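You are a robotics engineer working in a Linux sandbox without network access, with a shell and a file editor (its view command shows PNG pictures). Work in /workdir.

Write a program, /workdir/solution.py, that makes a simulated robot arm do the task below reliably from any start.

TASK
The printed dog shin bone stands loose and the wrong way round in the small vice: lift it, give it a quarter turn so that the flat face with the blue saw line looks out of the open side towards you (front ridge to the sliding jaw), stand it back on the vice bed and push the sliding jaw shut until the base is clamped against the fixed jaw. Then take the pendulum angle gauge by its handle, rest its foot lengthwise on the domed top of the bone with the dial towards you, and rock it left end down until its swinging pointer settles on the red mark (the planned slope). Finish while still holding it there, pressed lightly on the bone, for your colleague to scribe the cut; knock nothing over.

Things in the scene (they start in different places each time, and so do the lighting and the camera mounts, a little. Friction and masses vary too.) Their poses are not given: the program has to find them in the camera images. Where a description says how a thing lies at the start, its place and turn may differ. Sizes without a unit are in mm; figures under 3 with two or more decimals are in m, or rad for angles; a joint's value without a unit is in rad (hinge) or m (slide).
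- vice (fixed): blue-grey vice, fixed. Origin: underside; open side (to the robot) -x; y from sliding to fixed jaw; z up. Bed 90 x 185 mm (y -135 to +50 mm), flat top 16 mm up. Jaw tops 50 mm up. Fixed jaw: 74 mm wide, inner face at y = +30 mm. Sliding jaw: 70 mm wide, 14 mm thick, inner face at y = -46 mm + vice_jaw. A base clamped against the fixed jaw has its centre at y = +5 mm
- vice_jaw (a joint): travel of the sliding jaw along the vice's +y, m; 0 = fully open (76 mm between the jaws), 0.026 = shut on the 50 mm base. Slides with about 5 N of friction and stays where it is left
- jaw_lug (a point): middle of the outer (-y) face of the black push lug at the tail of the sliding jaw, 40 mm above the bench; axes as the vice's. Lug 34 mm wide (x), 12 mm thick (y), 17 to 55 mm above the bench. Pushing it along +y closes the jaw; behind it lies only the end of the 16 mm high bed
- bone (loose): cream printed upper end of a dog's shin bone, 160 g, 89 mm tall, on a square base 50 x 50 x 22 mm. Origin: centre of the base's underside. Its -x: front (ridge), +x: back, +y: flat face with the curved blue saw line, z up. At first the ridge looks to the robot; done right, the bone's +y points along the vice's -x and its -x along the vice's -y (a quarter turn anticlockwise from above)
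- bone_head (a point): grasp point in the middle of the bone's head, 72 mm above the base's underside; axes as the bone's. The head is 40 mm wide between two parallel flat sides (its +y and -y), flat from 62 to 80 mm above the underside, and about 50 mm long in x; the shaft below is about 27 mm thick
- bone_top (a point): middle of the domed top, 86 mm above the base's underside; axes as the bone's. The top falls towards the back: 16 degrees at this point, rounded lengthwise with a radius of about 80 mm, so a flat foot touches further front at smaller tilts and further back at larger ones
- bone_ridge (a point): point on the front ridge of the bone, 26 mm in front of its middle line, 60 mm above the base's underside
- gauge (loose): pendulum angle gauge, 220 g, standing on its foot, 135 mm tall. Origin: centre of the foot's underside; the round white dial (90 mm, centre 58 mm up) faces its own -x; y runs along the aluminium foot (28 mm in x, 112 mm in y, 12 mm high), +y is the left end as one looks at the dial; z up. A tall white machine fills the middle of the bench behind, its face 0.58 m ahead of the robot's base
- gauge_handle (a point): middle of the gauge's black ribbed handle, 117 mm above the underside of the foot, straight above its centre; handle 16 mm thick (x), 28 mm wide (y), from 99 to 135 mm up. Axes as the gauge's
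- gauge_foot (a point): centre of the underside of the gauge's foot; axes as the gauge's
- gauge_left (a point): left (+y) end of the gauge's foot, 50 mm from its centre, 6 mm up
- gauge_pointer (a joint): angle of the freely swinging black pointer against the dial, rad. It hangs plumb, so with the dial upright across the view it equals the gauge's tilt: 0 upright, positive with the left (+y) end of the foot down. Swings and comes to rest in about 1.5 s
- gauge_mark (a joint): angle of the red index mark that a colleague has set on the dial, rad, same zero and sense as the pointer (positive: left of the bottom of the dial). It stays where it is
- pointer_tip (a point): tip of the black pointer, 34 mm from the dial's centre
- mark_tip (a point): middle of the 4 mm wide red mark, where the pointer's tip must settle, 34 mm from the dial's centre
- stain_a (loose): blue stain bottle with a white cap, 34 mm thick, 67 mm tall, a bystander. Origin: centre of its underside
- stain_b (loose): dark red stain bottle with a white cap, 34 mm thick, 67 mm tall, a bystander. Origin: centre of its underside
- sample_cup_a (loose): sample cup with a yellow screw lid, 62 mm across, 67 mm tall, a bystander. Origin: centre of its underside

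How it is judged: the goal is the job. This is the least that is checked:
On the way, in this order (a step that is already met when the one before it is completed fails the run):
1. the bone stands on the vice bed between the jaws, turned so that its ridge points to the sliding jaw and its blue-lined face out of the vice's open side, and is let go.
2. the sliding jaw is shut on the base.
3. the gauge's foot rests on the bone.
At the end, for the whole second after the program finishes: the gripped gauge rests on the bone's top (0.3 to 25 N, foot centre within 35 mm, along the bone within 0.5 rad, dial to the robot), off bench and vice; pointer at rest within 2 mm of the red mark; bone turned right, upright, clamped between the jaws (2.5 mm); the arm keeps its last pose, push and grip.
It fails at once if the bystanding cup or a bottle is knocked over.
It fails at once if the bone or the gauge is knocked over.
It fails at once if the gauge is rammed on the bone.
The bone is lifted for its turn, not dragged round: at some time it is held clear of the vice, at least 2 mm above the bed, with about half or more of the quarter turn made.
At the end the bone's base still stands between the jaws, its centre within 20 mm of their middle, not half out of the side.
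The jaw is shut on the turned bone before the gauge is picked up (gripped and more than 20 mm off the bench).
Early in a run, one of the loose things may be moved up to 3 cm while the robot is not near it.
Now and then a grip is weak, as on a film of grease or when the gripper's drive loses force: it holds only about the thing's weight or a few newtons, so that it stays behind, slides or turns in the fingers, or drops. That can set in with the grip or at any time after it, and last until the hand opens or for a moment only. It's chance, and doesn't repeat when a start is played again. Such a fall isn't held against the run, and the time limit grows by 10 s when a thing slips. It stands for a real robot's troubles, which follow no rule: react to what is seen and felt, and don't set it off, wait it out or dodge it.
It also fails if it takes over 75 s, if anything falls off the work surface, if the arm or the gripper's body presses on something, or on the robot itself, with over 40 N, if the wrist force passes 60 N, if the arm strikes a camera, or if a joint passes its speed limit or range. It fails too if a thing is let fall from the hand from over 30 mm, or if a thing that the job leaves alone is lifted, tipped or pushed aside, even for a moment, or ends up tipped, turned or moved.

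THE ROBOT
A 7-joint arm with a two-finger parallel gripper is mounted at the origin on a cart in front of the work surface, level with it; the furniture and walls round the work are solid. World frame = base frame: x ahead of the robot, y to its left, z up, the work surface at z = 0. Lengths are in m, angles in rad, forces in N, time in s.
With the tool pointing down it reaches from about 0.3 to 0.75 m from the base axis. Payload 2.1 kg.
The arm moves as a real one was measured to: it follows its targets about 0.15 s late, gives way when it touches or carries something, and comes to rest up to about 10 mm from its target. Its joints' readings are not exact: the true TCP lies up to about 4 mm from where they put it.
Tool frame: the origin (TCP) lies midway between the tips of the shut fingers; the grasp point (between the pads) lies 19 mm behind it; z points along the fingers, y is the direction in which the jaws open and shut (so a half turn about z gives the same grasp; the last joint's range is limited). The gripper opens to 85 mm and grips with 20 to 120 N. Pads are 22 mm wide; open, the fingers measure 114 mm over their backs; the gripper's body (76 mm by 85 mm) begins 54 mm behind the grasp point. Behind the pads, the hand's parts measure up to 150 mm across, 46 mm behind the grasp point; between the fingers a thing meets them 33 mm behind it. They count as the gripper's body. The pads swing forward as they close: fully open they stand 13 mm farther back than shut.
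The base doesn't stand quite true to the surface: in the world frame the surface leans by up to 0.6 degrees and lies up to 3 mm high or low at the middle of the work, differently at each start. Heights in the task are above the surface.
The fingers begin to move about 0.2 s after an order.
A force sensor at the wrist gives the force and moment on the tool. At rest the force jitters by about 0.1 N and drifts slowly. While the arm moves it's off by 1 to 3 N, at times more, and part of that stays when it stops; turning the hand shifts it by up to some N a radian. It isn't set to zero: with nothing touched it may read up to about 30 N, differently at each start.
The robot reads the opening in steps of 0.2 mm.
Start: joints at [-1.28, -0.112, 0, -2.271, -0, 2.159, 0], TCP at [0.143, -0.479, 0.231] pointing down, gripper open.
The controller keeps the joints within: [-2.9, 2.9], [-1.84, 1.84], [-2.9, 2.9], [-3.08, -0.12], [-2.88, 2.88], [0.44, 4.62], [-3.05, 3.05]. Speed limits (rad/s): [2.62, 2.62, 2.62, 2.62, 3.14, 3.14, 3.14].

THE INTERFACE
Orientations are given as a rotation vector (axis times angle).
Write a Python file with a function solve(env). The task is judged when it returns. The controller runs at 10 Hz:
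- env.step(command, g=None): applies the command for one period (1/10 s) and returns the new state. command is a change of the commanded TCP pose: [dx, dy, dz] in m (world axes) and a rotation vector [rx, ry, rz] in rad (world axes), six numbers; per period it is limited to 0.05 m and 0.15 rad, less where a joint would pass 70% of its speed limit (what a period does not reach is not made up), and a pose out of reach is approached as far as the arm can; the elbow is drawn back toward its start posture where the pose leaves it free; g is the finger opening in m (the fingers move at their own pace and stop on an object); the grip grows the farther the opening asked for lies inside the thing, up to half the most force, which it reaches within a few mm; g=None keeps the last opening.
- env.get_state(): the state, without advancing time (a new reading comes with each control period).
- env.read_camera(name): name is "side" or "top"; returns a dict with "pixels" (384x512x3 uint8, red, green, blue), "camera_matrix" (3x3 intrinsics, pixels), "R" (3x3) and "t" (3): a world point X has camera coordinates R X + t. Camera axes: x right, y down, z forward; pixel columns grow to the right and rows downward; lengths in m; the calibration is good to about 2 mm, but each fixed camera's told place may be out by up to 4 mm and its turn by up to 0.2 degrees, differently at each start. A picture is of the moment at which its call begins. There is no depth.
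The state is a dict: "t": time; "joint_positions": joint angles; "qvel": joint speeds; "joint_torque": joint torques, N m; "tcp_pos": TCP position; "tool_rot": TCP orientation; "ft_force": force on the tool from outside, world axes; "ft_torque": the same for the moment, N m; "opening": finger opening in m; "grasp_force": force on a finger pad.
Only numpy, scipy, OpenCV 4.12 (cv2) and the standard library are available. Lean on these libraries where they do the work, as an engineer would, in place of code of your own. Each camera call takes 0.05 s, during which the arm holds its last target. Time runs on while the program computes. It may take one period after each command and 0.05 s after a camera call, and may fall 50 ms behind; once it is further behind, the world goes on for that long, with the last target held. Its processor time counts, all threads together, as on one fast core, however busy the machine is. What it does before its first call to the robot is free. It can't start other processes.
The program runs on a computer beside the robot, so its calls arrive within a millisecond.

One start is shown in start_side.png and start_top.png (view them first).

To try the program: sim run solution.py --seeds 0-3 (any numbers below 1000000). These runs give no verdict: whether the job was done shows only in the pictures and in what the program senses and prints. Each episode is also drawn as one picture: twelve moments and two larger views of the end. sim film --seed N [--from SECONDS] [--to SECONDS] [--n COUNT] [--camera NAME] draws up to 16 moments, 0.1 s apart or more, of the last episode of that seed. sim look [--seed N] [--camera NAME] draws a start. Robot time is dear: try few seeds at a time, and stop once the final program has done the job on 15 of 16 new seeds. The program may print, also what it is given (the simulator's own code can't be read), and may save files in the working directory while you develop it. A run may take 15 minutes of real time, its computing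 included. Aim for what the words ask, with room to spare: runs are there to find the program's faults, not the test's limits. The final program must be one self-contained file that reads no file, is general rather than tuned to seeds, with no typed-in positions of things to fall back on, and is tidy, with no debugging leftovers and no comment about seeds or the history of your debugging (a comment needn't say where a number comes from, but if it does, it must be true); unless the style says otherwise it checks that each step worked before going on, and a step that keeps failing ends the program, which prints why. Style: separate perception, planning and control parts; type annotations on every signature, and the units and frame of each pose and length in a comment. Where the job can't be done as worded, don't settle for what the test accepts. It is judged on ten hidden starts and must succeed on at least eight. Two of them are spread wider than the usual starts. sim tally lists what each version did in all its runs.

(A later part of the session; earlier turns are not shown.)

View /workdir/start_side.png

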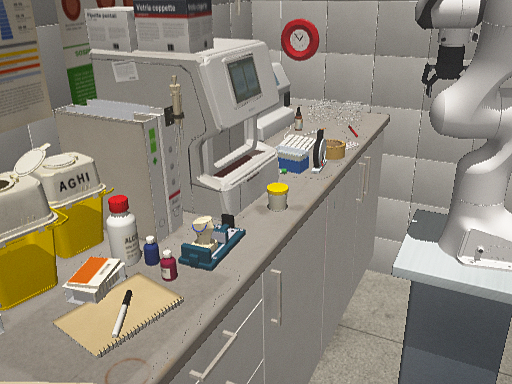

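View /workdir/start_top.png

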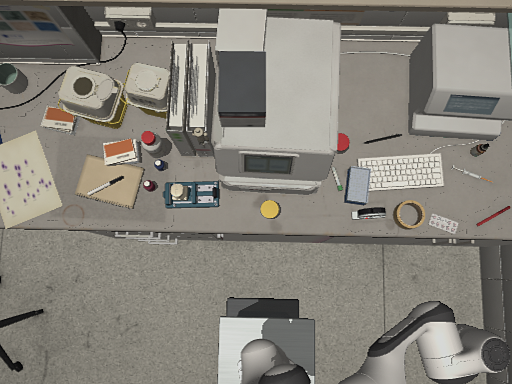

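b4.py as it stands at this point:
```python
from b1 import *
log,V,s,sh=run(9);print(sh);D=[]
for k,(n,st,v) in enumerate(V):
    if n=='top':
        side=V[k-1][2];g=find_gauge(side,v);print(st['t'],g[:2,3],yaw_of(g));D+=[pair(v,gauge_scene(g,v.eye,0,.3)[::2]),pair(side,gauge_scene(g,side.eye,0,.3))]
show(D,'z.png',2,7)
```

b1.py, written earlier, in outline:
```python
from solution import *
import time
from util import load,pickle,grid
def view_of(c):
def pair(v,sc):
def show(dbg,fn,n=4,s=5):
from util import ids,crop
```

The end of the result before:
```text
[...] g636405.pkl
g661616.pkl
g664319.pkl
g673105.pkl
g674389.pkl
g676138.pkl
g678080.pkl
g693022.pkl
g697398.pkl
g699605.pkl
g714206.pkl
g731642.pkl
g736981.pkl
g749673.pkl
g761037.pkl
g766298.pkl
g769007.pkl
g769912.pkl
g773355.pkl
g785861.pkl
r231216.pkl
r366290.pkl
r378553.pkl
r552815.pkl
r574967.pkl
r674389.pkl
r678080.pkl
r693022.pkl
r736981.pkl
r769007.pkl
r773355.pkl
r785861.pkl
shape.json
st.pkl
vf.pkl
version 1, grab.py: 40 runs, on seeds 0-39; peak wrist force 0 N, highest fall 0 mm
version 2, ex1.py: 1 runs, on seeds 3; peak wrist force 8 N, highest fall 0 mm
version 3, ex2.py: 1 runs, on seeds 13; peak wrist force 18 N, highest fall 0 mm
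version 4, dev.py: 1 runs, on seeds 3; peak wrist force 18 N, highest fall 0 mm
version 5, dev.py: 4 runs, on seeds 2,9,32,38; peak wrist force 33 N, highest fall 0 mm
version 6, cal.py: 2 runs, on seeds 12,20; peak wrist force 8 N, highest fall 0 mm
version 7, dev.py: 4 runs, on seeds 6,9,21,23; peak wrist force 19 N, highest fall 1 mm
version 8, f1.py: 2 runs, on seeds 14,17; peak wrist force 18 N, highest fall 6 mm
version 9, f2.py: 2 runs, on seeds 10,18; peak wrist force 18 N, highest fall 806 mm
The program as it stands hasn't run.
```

```bash
cd /workdir && sed -n 280,362p p2.py
```

```bash
cd /workdir && OMP_NUM_THREADS=1 python3 b4.py
```

```text
        # In fast travel the error is mostly lag, and integrating it would overshoot: there the trim fades.
        haste = np.linalg.norm(difference(self.targets[2], self.targets[0])[:3]) / (2 * PERIOD) / 0.15
        calm = 1 / (1 + haste ** 4)
        limit = np.repeat([0.03, 0.1], 3)
        self.trim = (self.trim + 0.3 * np.dot(trimmed, calm * error - (1 - calm) * self.trim)).clip(-limit, limit)
        if self.held_width is not None and self.state["opening"] < self.held_width - 0.006:
            self.held_width, self.wary = None, False
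            raise NoHold("it left the fingers")
        if self.wary and self.state["grasp_force"] < FIRM_GRIP:
            self.wary = False
            raise WeakGrip(f"the grip is down to {self.state['grasp_force']:.0f} N")

    def jacobian(self) -> Array:
        """TCP velocity and turning rate (world axes) per unit speed of each joint."""
        link, columns = np.eye(4), []
        for (a, d, twist), angle in zip(LINKS, self.state["joint_positions"]):
            link = link @ pose((a, 0, 0), (twist * QUARTER, 0, 0)) @ upright(0, 0, d, angle)
            columns.append(np.r_[np.cross(link[:3, 2], self.state["tcp_pos"] - link[:3, 3]), link[:3, 2]])
        return np.array(columns).T

    def paced(self, keys: Sequence[Pose], speed: float) -> Iterator[Pose]:
        """One target per period through key poses (in world), slowed where a joint would have to hurry."""
        at, duration = trajectory([self.target, *keys], speed)
        clock = 0.0
        while clock < duration - 1e-6:
            joint_steps = np.linalg.pinv(self.jacobian()) @ difference(at(clock + PERIOD), at(clock))
            clock += PERIOD / max(1.0, np.max(np.abs(joint_steps) / (JOINT_PACE * PERIOD)))
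            yield at(clock)

    def wait(self, seconds: float, opening: float | None = None) -> None:
        """Keep the command as it is."""
        for _ in range(round(seconds / PERIOD)):
            self.step(self.target, opening, trimmed=0.0)

    def move(self, keys: Sequence[Pose], speed: float = FAST, opening: float | None = None) -> None:
        """Travel through key poses (in world); bumping into something ends the job."""
        zero = self.force(3)
        for target in self.paced(keys, speed):
            self.step(target, opening)
            if np.linalg.norm(self.force() - zero) > BUMP:
                self.step(self.targets[0], trimmed=0.0)
                raise Failure(f"the hand bumped into something at {self.tcp[:3, 3].round(3)}")

    def reach(self, goal: Pose) -> bool:
        """Advance, fingers first, to a pose (in world) close to things. False, and back, if they touch one."""
        zero, start = self.force(3), self.target
        for key, speed in ((backed_off(goal, 0.008), 0.065), (goal, 0.025)):
            for target in self.paced([key], speed):
                self.step(target)
                if np.linalg.norm(self.force() - zero) > TOUCH:
                    self.unload()
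                    self.move([start], STEADY)
                    return False
        self.settle()
        return True

    def settle(self, tolerance: float = 0.0015) -> None:
        """Give the TCP up to a second to come within tolerance (m; ten times as many rad) of its target."""
        for period in range(10):
            self.step(self.target)
            error = difference(self.target, self.tcp)
            if period >= 1 and np.linalg.norm(error[:3]) < tolerance and np.linalg.norm(error[3:]) < 10 * tolerance:
                return

    def feel(self, direction: Array, distance: float, speed: float, limit: float, zero: Array | None = None) -> bool:
        """Advance along a unit direction (world) until it is resisted by limit (N). False after distance (m)."""
        start = self.target
        zero = self.force(4) if zero is None else zero
        sideways = np.eye(6)
        sideways[:3, :3] -= np.outer(direction, direction)
        for advance in np.arange(speed * PERIOD, distance + 0.02, speed * PERIOD):
            self.step(shifted(start, advance * direction), trimmed=sideways)
            resistance = (zero - np.array(self.forces[-2:])) @ direction
            if resistance[1] > limit and (resistance[0] > limit / 2 or resistance[1] > 2 * limit):
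                return True
            if (self.tcp[:3, 3] - start[:3, 3]) @ direction > distance:
                break
        return False

    def relax(self) -> None:
        """Take the pose reached as the target, leaving the command as it is."""
        self.targets = [self.tcp] * 3
        self.trim = difference(self.command, self.tcp)
```

```text
{'top': array([-0.00181064,  0.00292508,  0.        ]), 'side': array([ 0.00191018, -0.00305214,  0.00604781])}
0.0 [ 0.54810872 -0.09402056] 0.6161781888586806
11.3917 [ 0.56491184 -0.08869244] 0.45525608436762294
24.65 [ 0.56494081 -0.08869251] 0.4548216540817001
35.6 [ 0.57282617 -0.10310546] 0.4449026273107755
```

```bash
cd /workdir && cat > b9.py <<'E'
from b1 import *
import sys
log,V,s,sh=run(9)
for k,(n,st,top) in enumerate(V):
    if n=='top' and k>1:
        side=V[k-1][2];guess=spot_gauge(side,top);print(st['t'],guess,side.eye)
        ft=lambda p:gauge_scene(upright(p[0],p[1],0,p[2]),top.eye,0,.2)
        for a in(-.016,-.008,0,.008,.016):
            t=time.time();g=guess+a*np.r_[-np.sin(guess[2]),np.cos(guess[2]),0]
            p,m=fit([top],ft,g,(0.003, 0.003, 0.06), (100, 100, 30, 5))
            P=Patch(top,ft(guess),margin=12);Q=Patch(top,ft(guess),margin=12);Q.learn(ft(p),30)
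            print('  ',a,p.round(4),round(m,2),np.sum(P.misfit(ft(p),True)**2).round(),np.sum(Q.misfit(ft(p),True)**2).round(),round(time.time()-t,2))
E
OMP_NUM_THREADS=1 python3 b9.py
```

```text
11.3917 [ 0.564 -0.092  0.3  ] [0.01366922 1.11531412 0.6216202 ]
   -0.016 [ 0.5683 -0.1047  0.3129] 8.2 190201.0 129532.0 0.06
   -0.008 [ 0.5694 -0.1026  0.3737] 8.32 182462.0 124150.0 0.07
   0 [ 0.564  -0.0889  0.4378] 7.43 128539.0 111761.0 0.06
   0.008 [ 0.5638 -0.0889  0.4448] 7.35 127772.0 109400.0 0.06
   0.016 [ 0.5637 -0.0885  0.4346] 7.51 129210.0 111864.0 0.04
24.65 [ 0.564 -0.092  0.3  ] [0.01366922 1.11531412 0.6216202 ]
   -0.016 [ 0.5684 -0.1049  0.316 ] 8.14 190706.0 129230.0 0.07
   -0.008 [ 0.5692 -0.1026  0.3719] 8.3 183671.0 126212.0 0.08
   0 [ 0.564  -0.089   0.4365] 7.45 129023.0 112208.0 0.08
   0.008 [ 0.5638 -0.0889  0.4454] 7.39 128369.0 109865.0 0.08
   0.016 [ 0.5637 -0.0885  0.4339] 7.5 129510.0 111918.0 0.08
35.6 [ 0.568 -0.1    0.3  ] [0.01366922 1.11531412 0.6216202 ]
   -0.016 [ 0.5709 -0.1073  0.3343] 8.22 152112.0 133488.0 0.06
   -0.008 [ 0.5697 -0.1042  0.3504] 8.06 147055.0 124258.0 0.05
   0 [ 0.5719 -0.1032  0.4279] 7.4 139557.0 107001.0 0.06
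   0.008 [ 0.5646 -0.0891  0.4392] 7.42 151138.0 111006.0 0.07
   0.016 [ 0.5643 -0.0887  0.4479] 7.31 151385.0 108395.0 0.07
```

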